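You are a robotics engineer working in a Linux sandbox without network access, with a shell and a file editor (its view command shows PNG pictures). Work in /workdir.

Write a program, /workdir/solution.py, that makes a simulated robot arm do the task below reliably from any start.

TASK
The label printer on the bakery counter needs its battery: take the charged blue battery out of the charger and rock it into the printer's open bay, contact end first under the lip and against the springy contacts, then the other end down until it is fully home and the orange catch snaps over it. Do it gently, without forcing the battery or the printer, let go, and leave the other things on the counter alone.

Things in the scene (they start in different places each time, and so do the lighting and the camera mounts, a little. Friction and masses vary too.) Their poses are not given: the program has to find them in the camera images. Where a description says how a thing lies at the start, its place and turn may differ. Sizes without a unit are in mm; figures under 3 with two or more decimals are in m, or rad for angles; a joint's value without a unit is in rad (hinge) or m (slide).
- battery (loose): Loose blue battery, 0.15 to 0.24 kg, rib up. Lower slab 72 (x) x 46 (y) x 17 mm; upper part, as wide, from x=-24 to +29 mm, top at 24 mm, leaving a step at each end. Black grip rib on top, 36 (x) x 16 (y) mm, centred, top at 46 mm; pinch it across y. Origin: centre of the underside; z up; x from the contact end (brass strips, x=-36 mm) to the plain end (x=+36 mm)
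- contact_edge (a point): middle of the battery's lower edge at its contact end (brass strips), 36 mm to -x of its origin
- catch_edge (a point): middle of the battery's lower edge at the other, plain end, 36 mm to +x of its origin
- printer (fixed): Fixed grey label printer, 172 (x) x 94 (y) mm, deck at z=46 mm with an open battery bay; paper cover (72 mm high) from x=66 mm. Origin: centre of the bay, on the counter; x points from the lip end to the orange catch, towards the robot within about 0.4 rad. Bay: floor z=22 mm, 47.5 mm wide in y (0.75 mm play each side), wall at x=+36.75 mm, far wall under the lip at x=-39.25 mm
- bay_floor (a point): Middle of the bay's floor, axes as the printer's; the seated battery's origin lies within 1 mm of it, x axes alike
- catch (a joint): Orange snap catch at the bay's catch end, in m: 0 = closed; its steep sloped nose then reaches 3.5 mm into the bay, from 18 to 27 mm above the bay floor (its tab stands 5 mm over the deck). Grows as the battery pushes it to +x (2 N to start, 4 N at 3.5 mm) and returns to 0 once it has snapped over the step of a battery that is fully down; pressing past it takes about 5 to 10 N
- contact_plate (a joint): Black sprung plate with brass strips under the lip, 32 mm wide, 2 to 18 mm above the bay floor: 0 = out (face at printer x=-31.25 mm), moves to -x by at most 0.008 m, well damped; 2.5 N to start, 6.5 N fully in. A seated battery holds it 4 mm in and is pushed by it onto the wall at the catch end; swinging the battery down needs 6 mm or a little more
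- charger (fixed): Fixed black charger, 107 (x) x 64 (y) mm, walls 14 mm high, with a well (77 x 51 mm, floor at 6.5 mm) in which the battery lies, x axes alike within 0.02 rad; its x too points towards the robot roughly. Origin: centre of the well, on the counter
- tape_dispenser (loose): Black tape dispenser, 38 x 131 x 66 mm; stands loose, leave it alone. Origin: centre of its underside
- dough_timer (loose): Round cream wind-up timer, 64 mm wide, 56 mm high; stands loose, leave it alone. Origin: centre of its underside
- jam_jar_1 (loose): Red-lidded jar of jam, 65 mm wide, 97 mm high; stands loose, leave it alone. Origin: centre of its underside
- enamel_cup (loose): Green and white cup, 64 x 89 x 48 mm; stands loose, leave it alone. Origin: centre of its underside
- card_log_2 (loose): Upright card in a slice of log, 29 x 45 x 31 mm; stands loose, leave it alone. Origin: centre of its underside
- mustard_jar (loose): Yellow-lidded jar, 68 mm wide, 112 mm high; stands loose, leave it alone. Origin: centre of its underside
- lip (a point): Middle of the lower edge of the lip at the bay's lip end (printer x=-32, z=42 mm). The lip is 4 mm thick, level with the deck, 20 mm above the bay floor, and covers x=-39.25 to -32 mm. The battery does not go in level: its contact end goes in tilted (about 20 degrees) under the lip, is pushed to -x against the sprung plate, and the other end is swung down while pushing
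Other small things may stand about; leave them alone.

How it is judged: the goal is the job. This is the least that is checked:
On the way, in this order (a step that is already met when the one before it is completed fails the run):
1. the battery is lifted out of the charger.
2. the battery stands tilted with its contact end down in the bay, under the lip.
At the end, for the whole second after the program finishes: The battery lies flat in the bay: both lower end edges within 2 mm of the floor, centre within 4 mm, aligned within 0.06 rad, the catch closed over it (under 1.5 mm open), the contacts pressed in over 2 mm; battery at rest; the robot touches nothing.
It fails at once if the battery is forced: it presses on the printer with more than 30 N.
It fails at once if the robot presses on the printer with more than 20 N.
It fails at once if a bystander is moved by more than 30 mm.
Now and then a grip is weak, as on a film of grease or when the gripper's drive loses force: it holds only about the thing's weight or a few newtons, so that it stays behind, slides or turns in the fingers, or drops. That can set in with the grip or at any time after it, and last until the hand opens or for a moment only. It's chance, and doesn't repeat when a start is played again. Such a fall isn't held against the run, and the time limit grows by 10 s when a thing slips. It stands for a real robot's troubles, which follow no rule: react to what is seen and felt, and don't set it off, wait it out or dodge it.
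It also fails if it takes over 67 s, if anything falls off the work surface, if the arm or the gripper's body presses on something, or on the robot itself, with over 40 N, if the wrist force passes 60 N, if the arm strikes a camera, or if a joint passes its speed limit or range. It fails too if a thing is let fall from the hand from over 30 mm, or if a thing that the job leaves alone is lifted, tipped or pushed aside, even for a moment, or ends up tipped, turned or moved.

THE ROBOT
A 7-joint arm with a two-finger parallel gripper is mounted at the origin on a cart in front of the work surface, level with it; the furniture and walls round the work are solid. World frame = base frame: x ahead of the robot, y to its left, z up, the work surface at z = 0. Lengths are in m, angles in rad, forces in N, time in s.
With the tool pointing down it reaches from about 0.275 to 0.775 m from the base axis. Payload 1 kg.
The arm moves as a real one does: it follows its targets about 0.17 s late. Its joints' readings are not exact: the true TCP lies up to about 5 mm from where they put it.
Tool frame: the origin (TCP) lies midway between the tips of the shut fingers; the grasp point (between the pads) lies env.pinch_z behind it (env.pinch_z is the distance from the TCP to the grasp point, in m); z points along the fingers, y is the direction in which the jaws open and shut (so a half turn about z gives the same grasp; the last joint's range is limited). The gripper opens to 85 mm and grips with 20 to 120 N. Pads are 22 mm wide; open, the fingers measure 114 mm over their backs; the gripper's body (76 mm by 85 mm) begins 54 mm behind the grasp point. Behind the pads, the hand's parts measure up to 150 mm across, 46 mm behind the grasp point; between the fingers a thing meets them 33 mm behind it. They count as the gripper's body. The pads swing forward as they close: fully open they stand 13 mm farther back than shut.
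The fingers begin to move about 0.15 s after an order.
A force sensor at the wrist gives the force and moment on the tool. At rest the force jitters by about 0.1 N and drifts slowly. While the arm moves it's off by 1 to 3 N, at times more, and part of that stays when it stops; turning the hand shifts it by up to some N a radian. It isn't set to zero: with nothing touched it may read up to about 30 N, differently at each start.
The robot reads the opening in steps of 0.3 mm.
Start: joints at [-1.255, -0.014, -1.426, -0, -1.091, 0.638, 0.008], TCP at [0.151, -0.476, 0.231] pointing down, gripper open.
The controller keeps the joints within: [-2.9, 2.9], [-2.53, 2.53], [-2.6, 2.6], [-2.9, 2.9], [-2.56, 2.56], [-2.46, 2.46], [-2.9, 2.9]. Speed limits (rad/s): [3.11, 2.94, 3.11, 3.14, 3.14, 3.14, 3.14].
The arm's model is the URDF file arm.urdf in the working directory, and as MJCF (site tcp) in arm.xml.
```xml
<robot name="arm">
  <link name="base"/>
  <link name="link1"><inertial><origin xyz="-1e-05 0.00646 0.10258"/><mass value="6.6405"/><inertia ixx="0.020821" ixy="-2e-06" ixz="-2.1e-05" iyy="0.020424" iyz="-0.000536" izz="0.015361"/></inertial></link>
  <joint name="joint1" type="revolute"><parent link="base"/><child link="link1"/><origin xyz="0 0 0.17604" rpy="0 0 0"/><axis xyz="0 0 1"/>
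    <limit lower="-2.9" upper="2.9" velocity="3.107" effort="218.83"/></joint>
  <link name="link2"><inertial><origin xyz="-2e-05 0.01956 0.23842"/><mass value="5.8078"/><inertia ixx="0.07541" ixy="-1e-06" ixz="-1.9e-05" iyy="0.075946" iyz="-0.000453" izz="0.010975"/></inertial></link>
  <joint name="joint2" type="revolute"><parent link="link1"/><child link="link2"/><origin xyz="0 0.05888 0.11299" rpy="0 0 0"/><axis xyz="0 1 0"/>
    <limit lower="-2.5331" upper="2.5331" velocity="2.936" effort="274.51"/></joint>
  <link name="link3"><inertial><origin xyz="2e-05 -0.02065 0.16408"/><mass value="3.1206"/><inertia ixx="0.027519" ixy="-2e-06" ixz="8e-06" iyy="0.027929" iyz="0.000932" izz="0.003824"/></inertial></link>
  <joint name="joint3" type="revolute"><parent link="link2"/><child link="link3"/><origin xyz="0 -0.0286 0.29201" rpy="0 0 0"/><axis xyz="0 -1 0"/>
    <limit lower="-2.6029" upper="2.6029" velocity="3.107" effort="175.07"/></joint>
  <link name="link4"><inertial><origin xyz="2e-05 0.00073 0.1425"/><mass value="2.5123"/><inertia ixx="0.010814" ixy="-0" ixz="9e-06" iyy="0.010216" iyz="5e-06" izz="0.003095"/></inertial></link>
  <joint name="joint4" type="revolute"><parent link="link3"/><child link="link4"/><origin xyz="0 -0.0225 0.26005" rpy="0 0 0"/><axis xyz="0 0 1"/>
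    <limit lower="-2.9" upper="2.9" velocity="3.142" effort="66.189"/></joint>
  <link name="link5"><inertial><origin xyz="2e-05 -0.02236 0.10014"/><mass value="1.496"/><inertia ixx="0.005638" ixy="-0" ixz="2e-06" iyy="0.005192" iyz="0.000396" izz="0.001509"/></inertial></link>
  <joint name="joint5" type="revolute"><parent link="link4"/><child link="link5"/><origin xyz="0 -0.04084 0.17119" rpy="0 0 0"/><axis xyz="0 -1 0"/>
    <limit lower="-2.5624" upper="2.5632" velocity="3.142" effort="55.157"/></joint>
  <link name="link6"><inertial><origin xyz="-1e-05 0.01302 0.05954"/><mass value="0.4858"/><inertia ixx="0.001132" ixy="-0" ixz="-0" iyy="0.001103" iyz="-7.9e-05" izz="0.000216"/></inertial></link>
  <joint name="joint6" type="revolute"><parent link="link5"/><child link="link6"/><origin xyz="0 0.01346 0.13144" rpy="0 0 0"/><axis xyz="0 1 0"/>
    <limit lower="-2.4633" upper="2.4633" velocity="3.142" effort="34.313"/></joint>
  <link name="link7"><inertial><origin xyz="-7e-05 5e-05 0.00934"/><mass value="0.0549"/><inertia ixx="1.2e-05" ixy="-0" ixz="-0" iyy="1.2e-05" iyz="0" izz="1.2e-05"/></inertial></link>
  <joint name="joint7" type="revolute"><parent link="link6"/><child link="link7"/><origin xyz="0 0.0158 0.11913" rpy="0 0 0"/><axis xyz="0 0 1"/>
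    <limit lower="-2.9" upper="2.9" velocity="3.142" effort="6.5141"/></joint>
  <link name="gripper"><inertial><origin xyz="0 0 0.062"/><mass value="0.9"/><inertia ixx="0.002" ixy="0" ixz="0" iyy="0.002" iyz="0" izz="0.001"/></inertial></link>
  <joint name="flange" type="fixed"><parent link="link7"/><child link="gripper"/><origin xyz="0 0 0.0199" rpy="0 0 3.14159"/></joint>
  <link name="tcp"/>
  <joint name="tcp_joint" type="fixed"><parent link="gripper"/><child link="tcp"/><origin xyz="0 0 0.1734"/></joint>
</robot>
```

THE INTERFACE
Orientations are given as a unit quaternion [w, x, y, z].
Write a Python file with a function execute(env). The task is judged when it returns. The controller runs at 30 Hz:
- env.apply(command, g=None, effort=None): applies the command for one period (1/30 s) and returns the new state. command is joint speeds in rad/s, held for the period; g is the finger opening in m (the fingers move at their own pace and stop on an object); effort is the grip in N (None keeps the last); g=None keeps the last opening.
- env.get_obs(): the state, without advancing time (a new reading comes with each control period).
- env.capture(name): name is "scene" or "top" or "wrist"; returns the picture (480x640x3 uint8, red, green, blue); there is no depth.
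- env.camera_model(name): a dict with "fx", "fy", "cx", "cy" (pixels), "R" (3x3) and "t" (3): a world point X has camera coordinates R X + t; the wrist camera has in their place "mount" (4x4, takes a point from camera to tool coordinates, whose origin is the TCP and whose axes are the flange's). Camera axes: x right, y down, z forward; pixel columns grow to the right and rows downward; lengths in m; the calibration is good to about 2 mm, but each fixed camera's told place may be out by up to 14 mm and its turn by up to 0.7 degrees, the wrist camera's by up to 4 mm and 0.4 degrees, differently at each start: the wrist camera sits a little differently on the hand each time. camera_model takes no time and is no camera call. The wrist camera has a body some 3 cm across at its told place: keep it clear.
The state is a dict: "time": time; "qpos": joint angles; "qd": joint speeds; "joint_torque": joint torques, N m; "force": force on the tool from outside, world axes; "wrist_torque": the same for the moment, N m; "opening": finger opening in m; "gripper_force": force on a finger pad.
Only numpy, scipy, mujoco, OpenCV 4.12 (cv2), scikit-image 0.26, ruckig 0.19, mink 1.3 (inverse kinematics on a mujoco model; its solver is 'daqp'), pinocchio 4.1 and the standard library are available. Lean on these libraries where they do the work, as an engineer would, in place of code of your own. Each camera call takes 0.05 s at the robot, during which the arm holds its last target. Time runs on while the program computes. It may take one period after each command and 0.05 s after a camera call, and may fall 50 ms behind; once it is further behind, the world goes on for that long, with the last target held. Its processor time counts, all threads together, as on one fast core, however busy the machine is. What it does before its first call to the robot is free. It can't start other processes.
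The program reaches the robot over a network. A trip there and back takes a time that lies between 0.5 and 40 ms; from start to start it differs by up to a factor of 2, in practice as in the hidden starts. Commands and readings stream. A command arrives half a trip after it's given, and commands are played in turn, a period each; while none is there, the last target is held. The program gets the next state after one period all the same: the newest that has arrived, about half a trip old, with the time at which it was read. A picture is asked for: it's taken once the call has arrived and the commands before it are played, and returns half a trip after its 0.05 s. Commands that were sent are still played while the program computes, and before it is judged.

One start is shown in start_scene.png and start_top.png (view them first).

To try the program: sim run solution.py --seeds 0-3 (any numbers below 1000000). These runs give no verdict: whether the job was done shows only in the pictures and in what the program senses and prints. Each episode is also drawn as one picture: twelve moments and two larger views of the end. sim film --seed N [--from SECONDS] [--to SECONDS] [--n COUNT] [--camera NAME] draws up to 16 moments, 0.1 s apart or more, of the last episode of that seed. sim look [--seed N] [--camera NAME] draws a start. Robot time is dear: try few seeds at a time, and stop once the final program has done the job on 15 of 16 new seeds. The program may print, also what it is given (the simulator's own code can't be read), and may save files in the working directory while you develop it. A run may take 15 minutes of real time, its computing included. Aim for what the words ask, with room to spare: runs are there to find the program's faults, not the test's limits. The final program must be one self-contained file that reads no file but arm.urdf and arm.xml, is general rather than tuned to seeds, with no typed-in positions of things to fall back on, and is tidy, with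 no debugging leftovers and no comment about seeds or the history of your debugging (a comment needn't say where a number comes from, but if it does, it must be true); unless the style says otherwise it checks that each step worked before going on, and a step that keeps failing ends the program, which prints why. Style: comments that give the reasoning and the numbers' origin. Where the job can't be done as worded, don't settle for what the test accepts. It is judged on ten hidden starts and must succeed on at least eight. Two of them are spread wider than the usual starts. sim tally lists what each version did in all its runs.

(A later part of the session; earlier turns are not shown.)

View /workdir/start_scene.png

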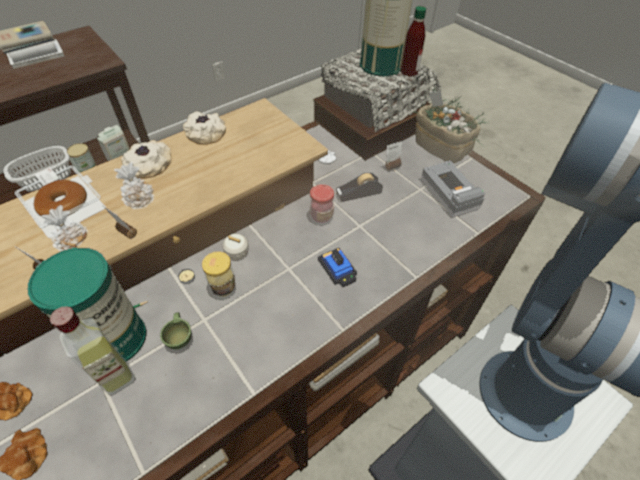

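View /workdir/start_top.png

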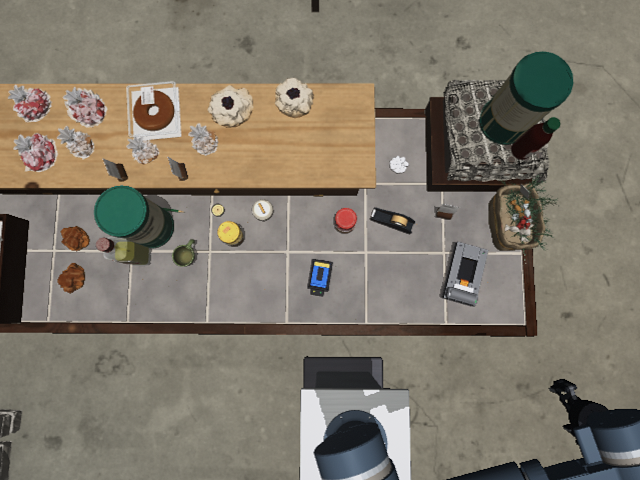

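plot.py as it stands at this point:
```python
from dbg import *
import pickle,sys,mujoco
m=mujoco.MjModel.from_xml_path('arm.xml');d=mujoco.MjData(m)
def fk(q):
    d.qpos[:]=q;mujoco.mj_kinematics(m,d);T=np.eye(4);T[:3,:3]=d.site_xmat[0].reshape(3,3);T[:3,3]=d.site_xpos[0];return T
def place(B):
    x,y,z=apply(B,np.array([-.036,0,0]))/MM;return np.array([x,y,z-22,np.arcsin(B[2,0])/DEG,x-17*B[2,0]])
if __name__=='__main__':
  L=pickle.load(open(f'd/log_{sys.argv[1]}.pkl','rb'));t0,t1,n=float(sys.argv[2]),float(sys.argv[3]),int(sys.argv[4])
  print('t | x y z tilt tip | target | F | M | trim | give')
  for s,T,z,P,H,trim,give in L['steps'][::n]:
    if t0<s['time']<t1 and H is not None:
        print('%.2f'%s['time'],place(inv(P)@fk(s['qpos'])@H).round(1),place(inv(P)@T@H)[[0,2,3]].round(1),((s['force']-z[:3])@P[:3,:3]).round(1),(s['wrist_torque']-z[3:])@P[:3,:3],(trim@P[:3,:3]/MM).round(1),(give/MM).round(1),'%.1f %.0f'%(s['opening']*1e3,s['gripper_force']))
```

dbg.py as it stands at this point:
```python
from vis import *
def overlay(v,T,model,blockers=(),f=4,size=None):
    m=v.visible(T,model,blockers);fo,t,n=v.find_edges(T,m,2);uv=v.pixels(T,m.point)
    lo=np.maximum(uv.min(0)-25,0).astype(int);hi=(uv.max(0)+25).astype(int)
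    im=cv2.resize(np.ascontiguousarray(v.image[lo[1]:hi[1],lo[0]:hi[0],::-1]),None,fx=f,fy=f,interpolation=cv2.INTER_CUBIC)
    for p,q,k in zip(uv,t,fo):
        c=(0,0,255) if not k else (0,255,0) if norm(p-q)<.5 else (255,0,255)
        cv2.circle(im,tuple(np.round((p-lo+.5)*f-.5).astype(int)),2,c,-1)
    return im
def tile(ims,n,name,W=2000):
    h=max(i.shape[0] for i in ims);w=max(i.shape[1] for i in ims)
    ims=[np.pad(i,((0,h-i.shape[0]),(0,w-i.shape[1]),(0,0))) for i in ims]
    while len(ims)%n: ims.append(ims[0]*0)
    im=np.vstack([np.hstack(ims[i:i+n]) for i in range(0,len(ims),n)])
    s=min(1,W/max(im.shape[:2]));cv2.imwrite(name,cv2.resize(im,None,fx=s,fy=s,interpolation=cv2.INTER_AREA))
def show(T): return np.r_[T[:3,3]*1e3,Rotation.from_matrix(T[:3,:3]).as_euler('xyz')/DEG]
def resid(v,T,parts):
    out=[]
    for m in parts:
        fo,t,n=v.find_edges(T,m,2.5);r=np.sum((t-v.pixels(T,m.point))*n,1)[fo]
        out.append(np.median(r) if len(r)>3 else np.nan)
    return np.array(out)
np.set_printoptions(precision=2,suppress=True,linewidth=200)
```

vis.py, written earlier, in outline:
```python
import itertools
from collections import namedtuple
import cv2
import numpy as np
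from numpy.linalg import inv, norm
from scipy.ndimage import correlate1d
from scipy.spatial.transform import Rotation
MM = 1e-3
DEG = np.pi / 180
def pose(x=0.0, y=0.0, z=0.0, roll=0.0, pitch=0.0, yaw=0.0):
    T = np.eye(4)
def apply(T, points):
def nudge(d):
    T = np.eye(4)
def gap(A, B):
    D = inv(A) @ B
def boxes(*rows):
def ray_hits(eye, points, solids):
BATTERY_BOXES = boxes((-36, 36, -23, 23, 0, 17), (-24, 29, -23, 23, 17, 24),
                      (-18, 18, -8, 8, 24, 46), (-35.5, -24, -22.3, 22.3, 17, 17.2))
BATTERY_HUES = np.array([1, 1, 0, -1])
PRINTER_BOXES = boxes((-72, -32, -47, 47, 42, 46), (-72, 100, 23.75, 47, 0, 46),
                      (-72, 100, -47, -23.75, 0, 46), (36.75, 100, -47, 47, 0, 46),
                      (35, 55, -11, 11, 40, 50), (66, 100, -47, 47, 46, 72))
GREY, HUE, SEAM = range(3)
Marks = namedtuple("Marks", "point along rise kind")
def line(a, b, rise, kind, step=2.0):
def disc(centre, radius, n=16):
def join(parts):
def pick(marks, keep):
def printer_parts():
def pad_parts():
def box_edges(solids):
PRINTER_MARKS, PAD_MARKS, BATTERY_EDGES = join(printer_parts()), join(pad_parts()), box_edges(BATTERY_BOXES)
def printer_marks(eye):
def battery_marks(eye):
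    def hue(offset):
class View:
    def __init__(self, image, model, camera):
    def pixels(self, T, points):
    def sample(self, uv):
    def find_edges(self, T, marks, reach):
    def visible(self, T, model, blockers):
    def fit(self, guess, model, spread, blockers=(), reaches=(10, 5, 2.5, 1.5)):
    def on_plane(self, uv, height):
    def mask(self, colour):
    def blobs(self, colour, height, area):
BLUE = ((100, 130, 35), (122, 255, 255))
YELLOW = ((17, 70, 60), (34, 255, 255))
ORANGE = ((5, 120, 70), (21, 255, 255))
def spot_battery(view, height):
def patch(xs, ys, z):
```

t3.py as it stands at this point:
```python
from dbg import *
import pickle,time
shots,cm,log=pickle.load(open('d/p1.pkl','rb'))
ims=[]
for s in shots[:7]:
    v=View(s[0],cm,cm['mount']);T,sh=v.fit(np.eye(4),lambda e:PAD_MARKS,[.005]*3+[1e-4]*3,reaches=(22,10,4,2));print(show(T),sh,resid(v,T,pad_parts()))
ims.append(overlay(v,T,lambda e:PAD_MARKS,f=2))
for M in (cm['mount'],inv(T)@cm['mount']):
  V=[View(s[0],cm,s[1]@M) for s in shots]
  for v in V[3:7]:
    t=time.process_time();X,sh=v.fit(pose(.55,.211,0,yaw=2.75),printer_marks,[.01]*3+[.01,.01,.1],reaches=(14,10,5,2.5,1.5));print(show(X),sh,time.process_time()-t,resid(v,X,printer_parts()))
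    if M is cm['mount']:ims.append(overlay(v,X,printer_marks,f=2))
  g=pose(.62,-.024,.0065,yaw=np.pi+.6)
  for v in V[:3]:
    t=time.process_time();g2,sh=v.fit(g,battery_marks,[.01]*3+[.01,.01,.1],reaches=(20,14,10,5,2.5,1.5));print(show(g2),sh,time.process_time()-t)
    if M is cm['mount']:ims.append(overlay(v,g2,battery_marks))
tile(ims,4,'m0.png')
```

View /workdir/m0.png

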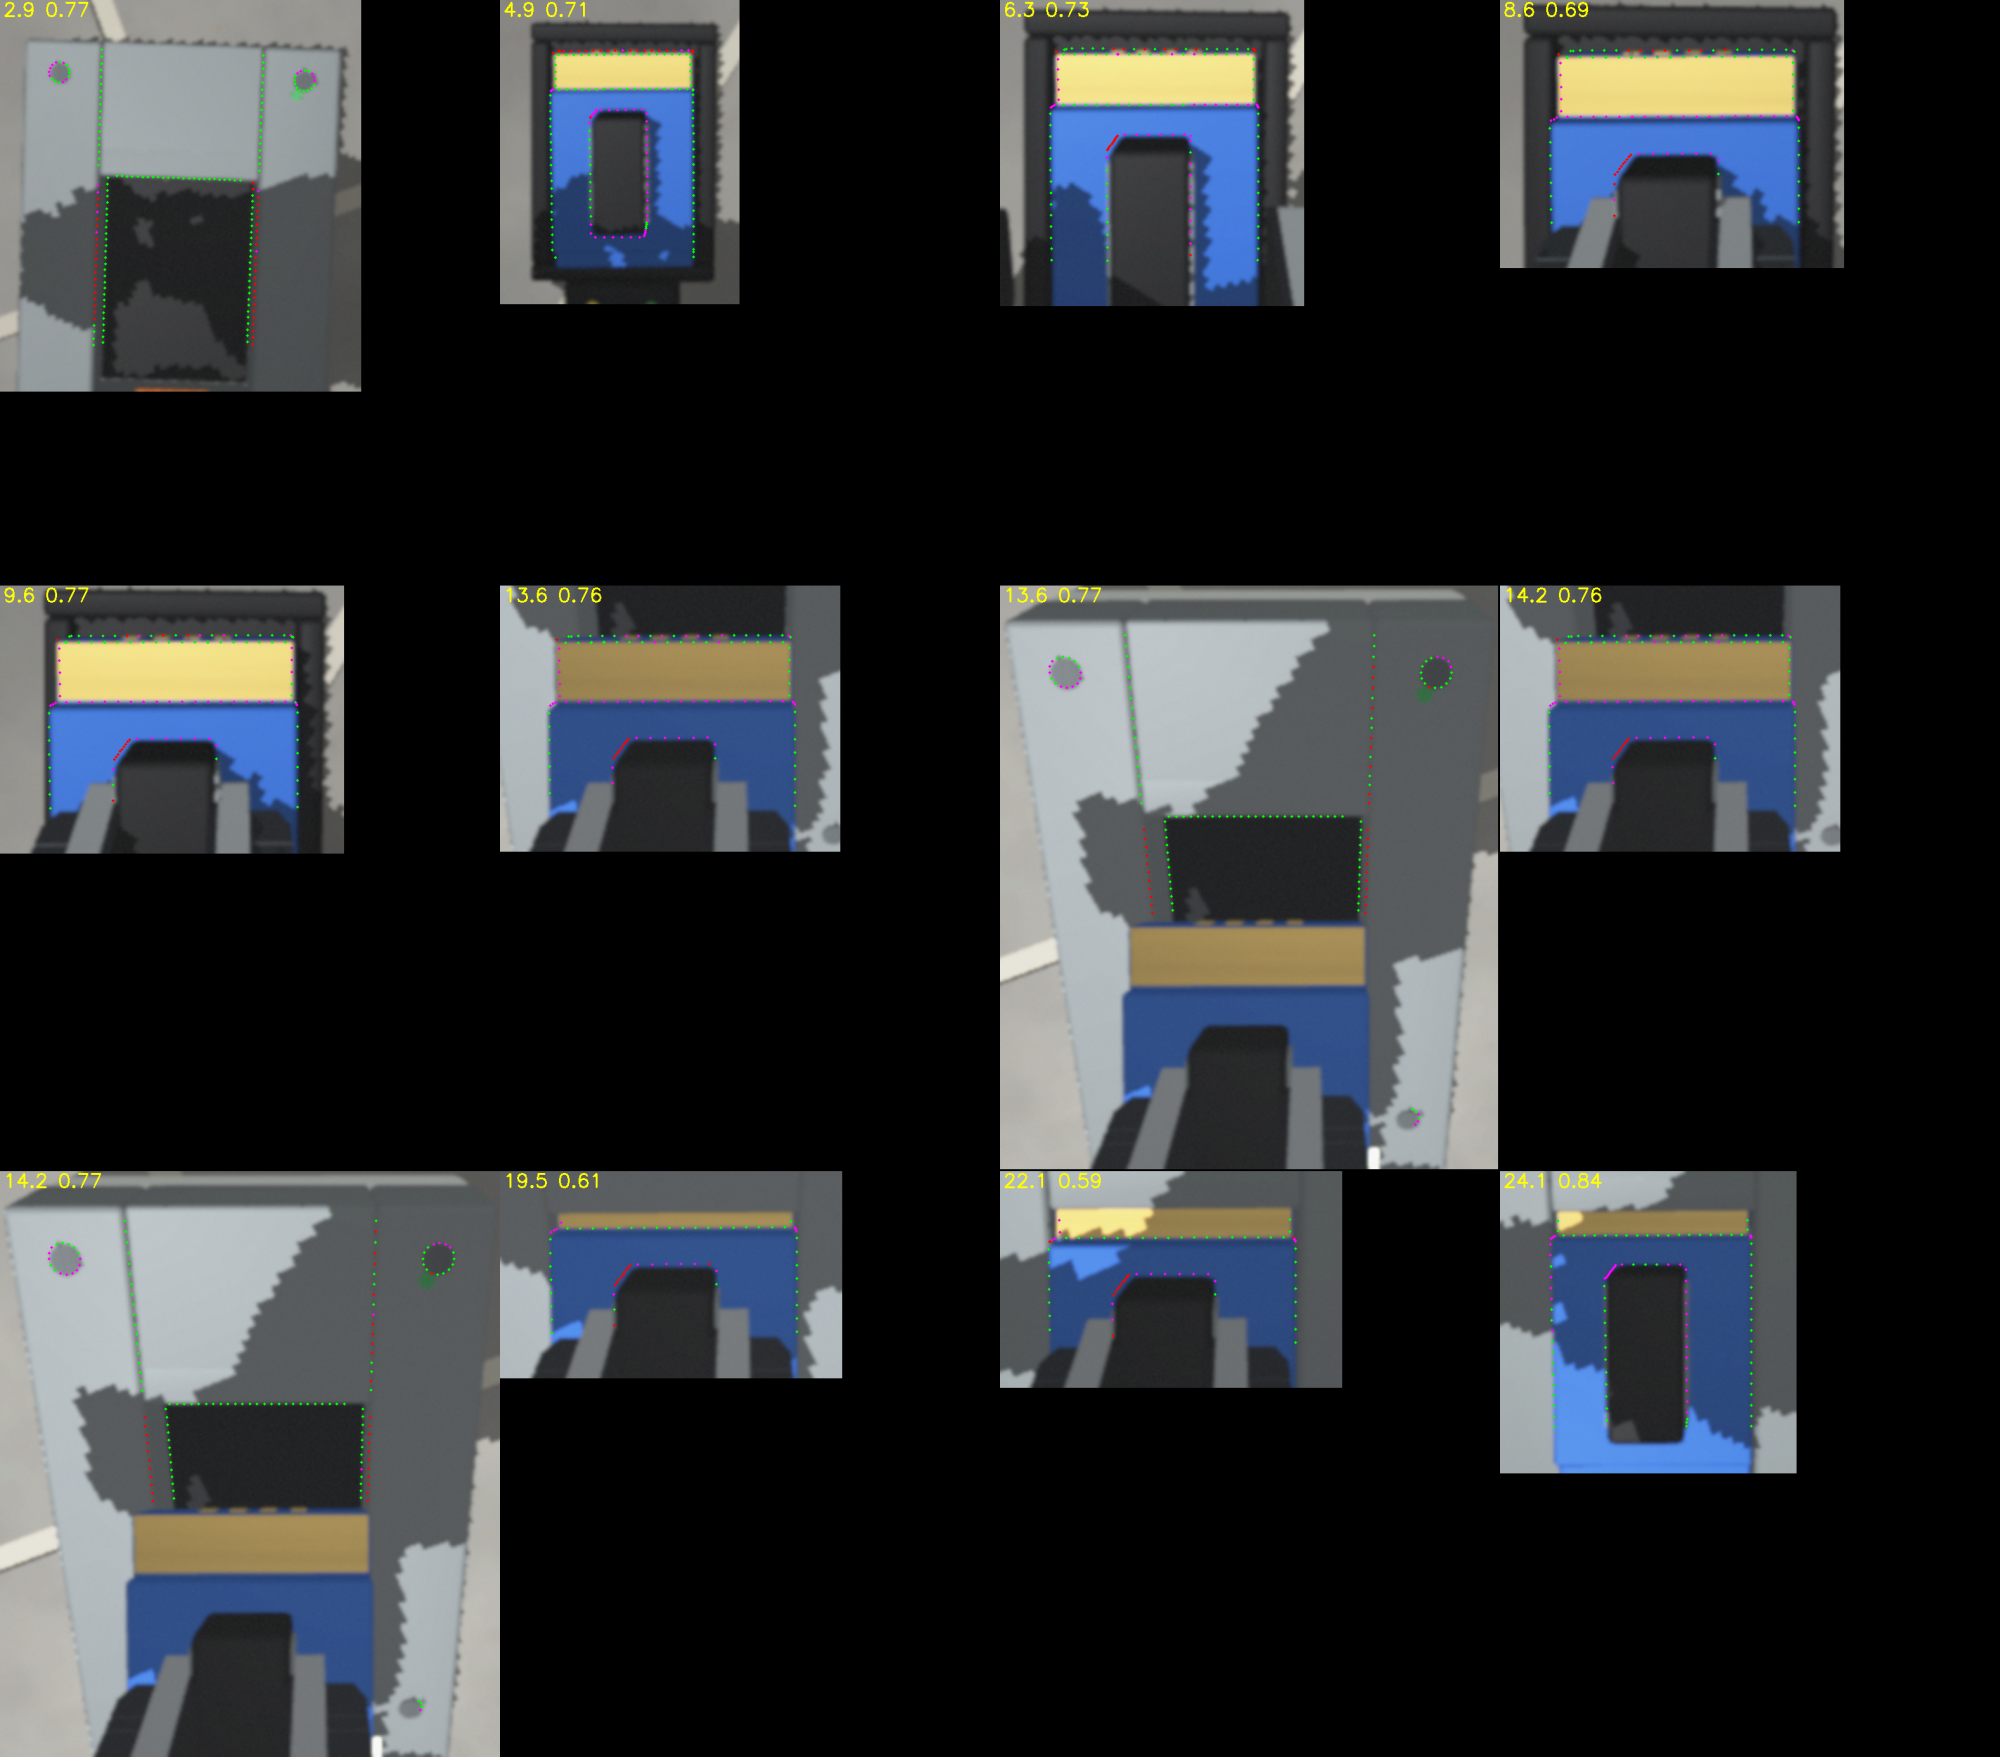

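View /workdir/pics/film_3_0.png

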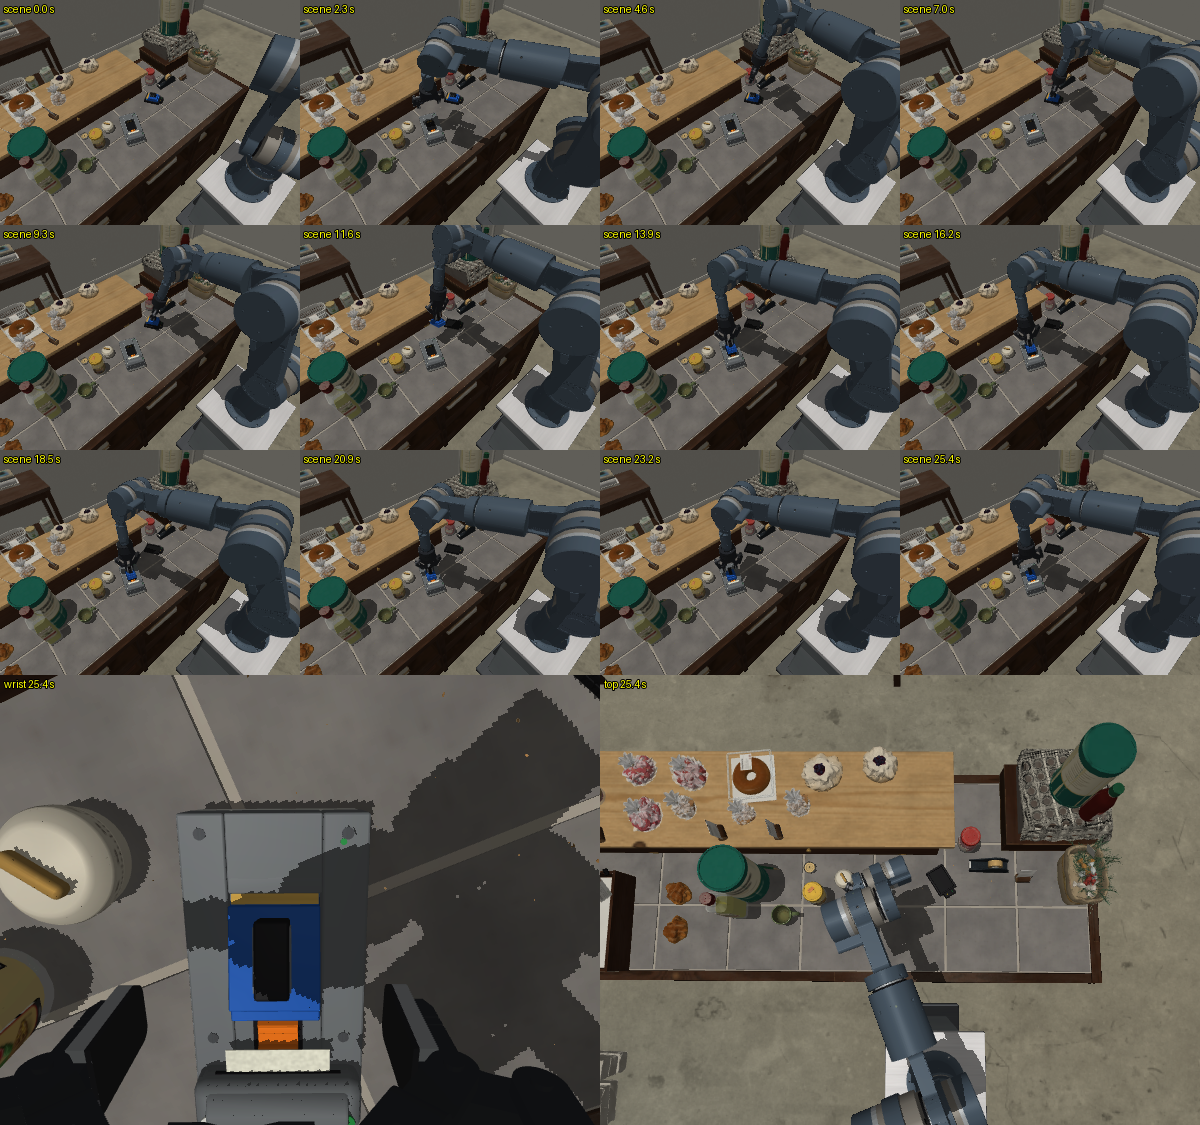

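```bash
cd /workdir; cat > t5.py <<'E'
from plot import *
shots,cm,log=pickle.load(open('d/p1.pkl','rb'))
t=np.array([l[0]['time'] for l in log]);q=np.array([l[0]['qpos'] for l in log]);qd=np.array([l[0]['qd'] for l in log]);tau=np.array([l[0]['joint_torque'] for l in log]);qc=np.array([l[1] for l in log])
g=[]
for a in q:
    d.qpos[:]=a;d.qvel[:]=0;mujoco.mj_forward(m,d);g.append(d.qfrc_bias.copy())
g=np.array(g)
L=pickle.load(open('d/log_bc4c.pkl','rb'))['steps']
t2=np.array([l[0]['time'] for l in L]);q2=np.array([l[0]['qpos'] for l in L]);tau2=np.array([l[0]['joint_torque'] for l in L]);g2=[]
for a in q2:
    d.qpos[:]=a;d.qvel[:]=0;mujoco.mj_forward(m,d);g2.append(d.qfrc_bias.copy())
g2=np.array(g2)
def plot(t,ys,W=1000,H=220):
    im=np.full((H,W,3),255,np.uint8)
    for k,(y,c) in enumerate(zip(ys,[(255,0,0),(0,0,255),(0,150,0)])):
        lo,hi=y.min(),y.max();cv2.polylines(im,[np.c_[(t-t[0])/(t[-1]-t[0])*W,H-5-(y-lo)/(hi-lo)*(H-10)].astype(np.int32)],False,c,1,cv2.LINE_AA)
        cv2.putText(im,'%.2f..%.2f'%(lo,hi),(5,15+15*k),0,.5,c)
    return im
k=(t2>13.5)&(t2<19.5);ims=[]
for j in range(7):
    ims+=[plot(t,[(tau-g)[:,j],qd[:,j]]),plot(t2[k],[(tau2-g2)[k,j],q2[k,j]*1e3])]
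tile(ims,2,'m0.png')
E
python t5.py
cat > t6.py <<'E'
from dbg import *
import vis,pickle
L=pickle.load(open('d/log_bc4c.pkl','rb'))
for gam in (1,1.6,2.2):
  print(gam)
  for f in L['fits']:
    if f['model']!='battery_marks' or not 8<f['t']<23: continue
    im=255*(L['imgs'][f['img']]/255.)**gam
    v=View(im,L['lens'],f['cam']);T,sh=v.fit(f['T'],battery_marks,np.r_[[.005]*3,[.003]*2,.02],f['blockers'],(4,2,1.5))
    print(f['t'],show(inv(f['tcp'])@T),round(sh,2))
for i in (2,4,5,6):
    im=L['imgs'][i];print(i)
    for row in (270,295):
        b=im[row-2:row+3].mean(0);c=b[:,2]-b[:,:2].mean(1);k=np.where(abs(c)>25)[0];k=k[(k>190)&(k<370)]
        if len(k): print(row,b[k[0]-5:k[0]+5].T.astype(int).tolist(),b[k[-1]-5:k[-1]+5].T.astype(int).tolist(),k[0],k[-1])
E
python t6.py
```

View /workdir/m0.png

```text
1
8.5917 [ -9.74  -0.35  28.37 179.93  15.26 179.95] 0.69
9.575 [ -9.77  -0.28  28.55 179.91  15.31 179.97] 0.77
13.5917 [-10.34  -0.28  30.25 179.91  15.3  179.93] 0.76
14.2083 [-10.34  -0.28  30.25 179.91  15.31 179.94] 0.76
19.525 [-10.11  -0.27  29.79 179.89  15.3  179.81] 0.61
22.1083 [ -10.12   -0.21   29.62  179.96   15.3  -179.99] 0.62
1.6
8.5917 [-10.2   -0.5   29.61 179.92  15.25 179.93] 0.73
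9.575 [-10.2   -0.4   29.73 179.91  15.3  179.95] 0.78
13.5917 [-10.27  -0.3   29.85 179.92  15.3  179.97] 0.74
14.2083 [-10.27  -0.31  29.83 179.92  15.31 179.97] 0.73
19.525 [-10.07  -0.29  29.8  179.89  15.3  179.81] 0.63
22.1083 [ -10.12   -0.23   29.76  179.97   15.3  -179.95] 0.64
2.2
8.5917 [-10.51  -0.59  30.46 179.92  15.24 179.92] 0.69
9.575 [-10.52  -0.49  30.58 179.91  15.3  179.95] 0.74
13.5917 [ -10.18   -0.35   29.42  179.93   15.3  -179.99] 0.73
14.2083 [ -10.18   -0.35   29.41  179.93   15.31 -180.  ] 0.73
19.525 [-10.02  -0.31  29.76 179.89  15.3  179.81] 0.63
22.1083 [ -10.17   -0.26   29.98  179.97   15.3  -179.93] 0.66
2
270 [[46, 37, 32, 33, 72, 158, 227, 241, 243, 243], [46, 37, 33, 34, 67, 137, 200, 222, 225, 225], [48, 38, 33, 40, 73, 110, 130, 136, 137, 136]] [[241, 241, 241, 240, 232, 192, 119, 60, 37, 33], [221, 221, 221, 220, 211, 172, 113, 61, 38, 34], [132, 133, 133, 134, 137, 131, 99, 59, 39, 34]] 239 343
295 [[59, 57, 51, 44, 38, 42, 59, 72, 78, 79], [59, 57, 52, 43, 44, 67, 102, 124, 132, 134], [61, 59, 53, 46, 61, 122, 187, 219, 227, 228]] [[74, 72, 69, 58, 44, 34, 31, 37, 48, 58], [129, 126, 120, 101, 72, 45, 33, 37, 49, 59], [225, 223, 216, 185, 128, 71, 39, 38, 50, 59]] 236 346
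4
270 [[60, 53, 55, 56, 70, 126, 197, 232, 239, 240], [59, 53, 54, 56, 68, 116, 175, 211, 219, 220], [60, 55, 57, 58, 66, 95, 125, 133, 132, 131]] [[240, 239, 240, 239, 234, 210, 140, 70, 34, 29], [219, 218, 219, 218, 213, 183, 127, 68, 35, 29], [131, 130, 131, 131, 132, 128, 109, 73, 42, 30]] 222 346
295 [[146, 143, 129, 93, 61, 53, 58, 66, 72, 74], [144, 142, 127, 93, 63, 70, 95, 114, 123, 126], [139, 137, 124, 91, 72, 116, 172, 205, 217, 220]] [[70, 70, 68, 60, 49, 37, 31, 29, 32, 31], [122, 121, 118, 106, 87, 60, 38, 30, 31, 31], [218, 217, 214, 194, 159, 108, 59, 35, 33, 33]] 218 349
5
270 [[181, 180, 172, 151, 133, 141, 151, 154, 155, 155], [188, 188, 181, 159, 134, 127, 129, 131, 131, 132], [192, 191, 186, 165, 129, 96, 82, 80, 80, 80]] [[162, 162, 163, 162, 154, 131, 98, 83, 85, 87], [138, 139, 139, 138, 134, 119, 97, 88, 90, 91], [85, 85, 85, 86, 89, 98, 107, 101, 94, 93]] 224 346
295 [[178, 177, 178, 176, 158, 114, 67, 48, 47, 48], [186, 186, 186, 184, 167, 126, 89, 78, 78, 79], [189, 189, 190, 188, 177, 152, 136, 134, 135, 135]] [[49, 49, 49, 48, 55, 71, 82, 87, 88, 87], [80, 80, 79, 78, 78, 83, 88, 91, 92, 91], [138, 137, 136, 132, 123, 109, 97, 94, 93, 93]] 219 349
6
270 [[181, 180, 172, 151, 134, 142, 151, 154, 154, 155], [189, 189, 181, 159, 133, 127, 130, 131, 131, 131], [192, 192, 186, 165, 129, 97, 82, 80, 81, 80]] [[163, 162, 163, 162, 154, 132, 98, 83, 86, 87], [138, 138, 139, 138, 134, 119, 97, 89, 90, 91], [85, 84, 86, 86, 89, 99, 106, 101, 95, 93]] 224 346
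295 [[178, 178, 178, 175, 158, 113, 67, 49, 46, 48], [186, 186, 186, 184, 167, 126, 89, 79, 78, 79], [189, 190, 190, 189, 177, 152, 136, 135, 135, 136]] [[49, 49, 49, 48, 55, 71, 82, 87, 87, 88], [80, 80, 79, 77, 78, 83, 89, 91, 91, 91], [137, 137, 136, 132, 123, 109, 97, 94, 93, 93]] 219 349
```

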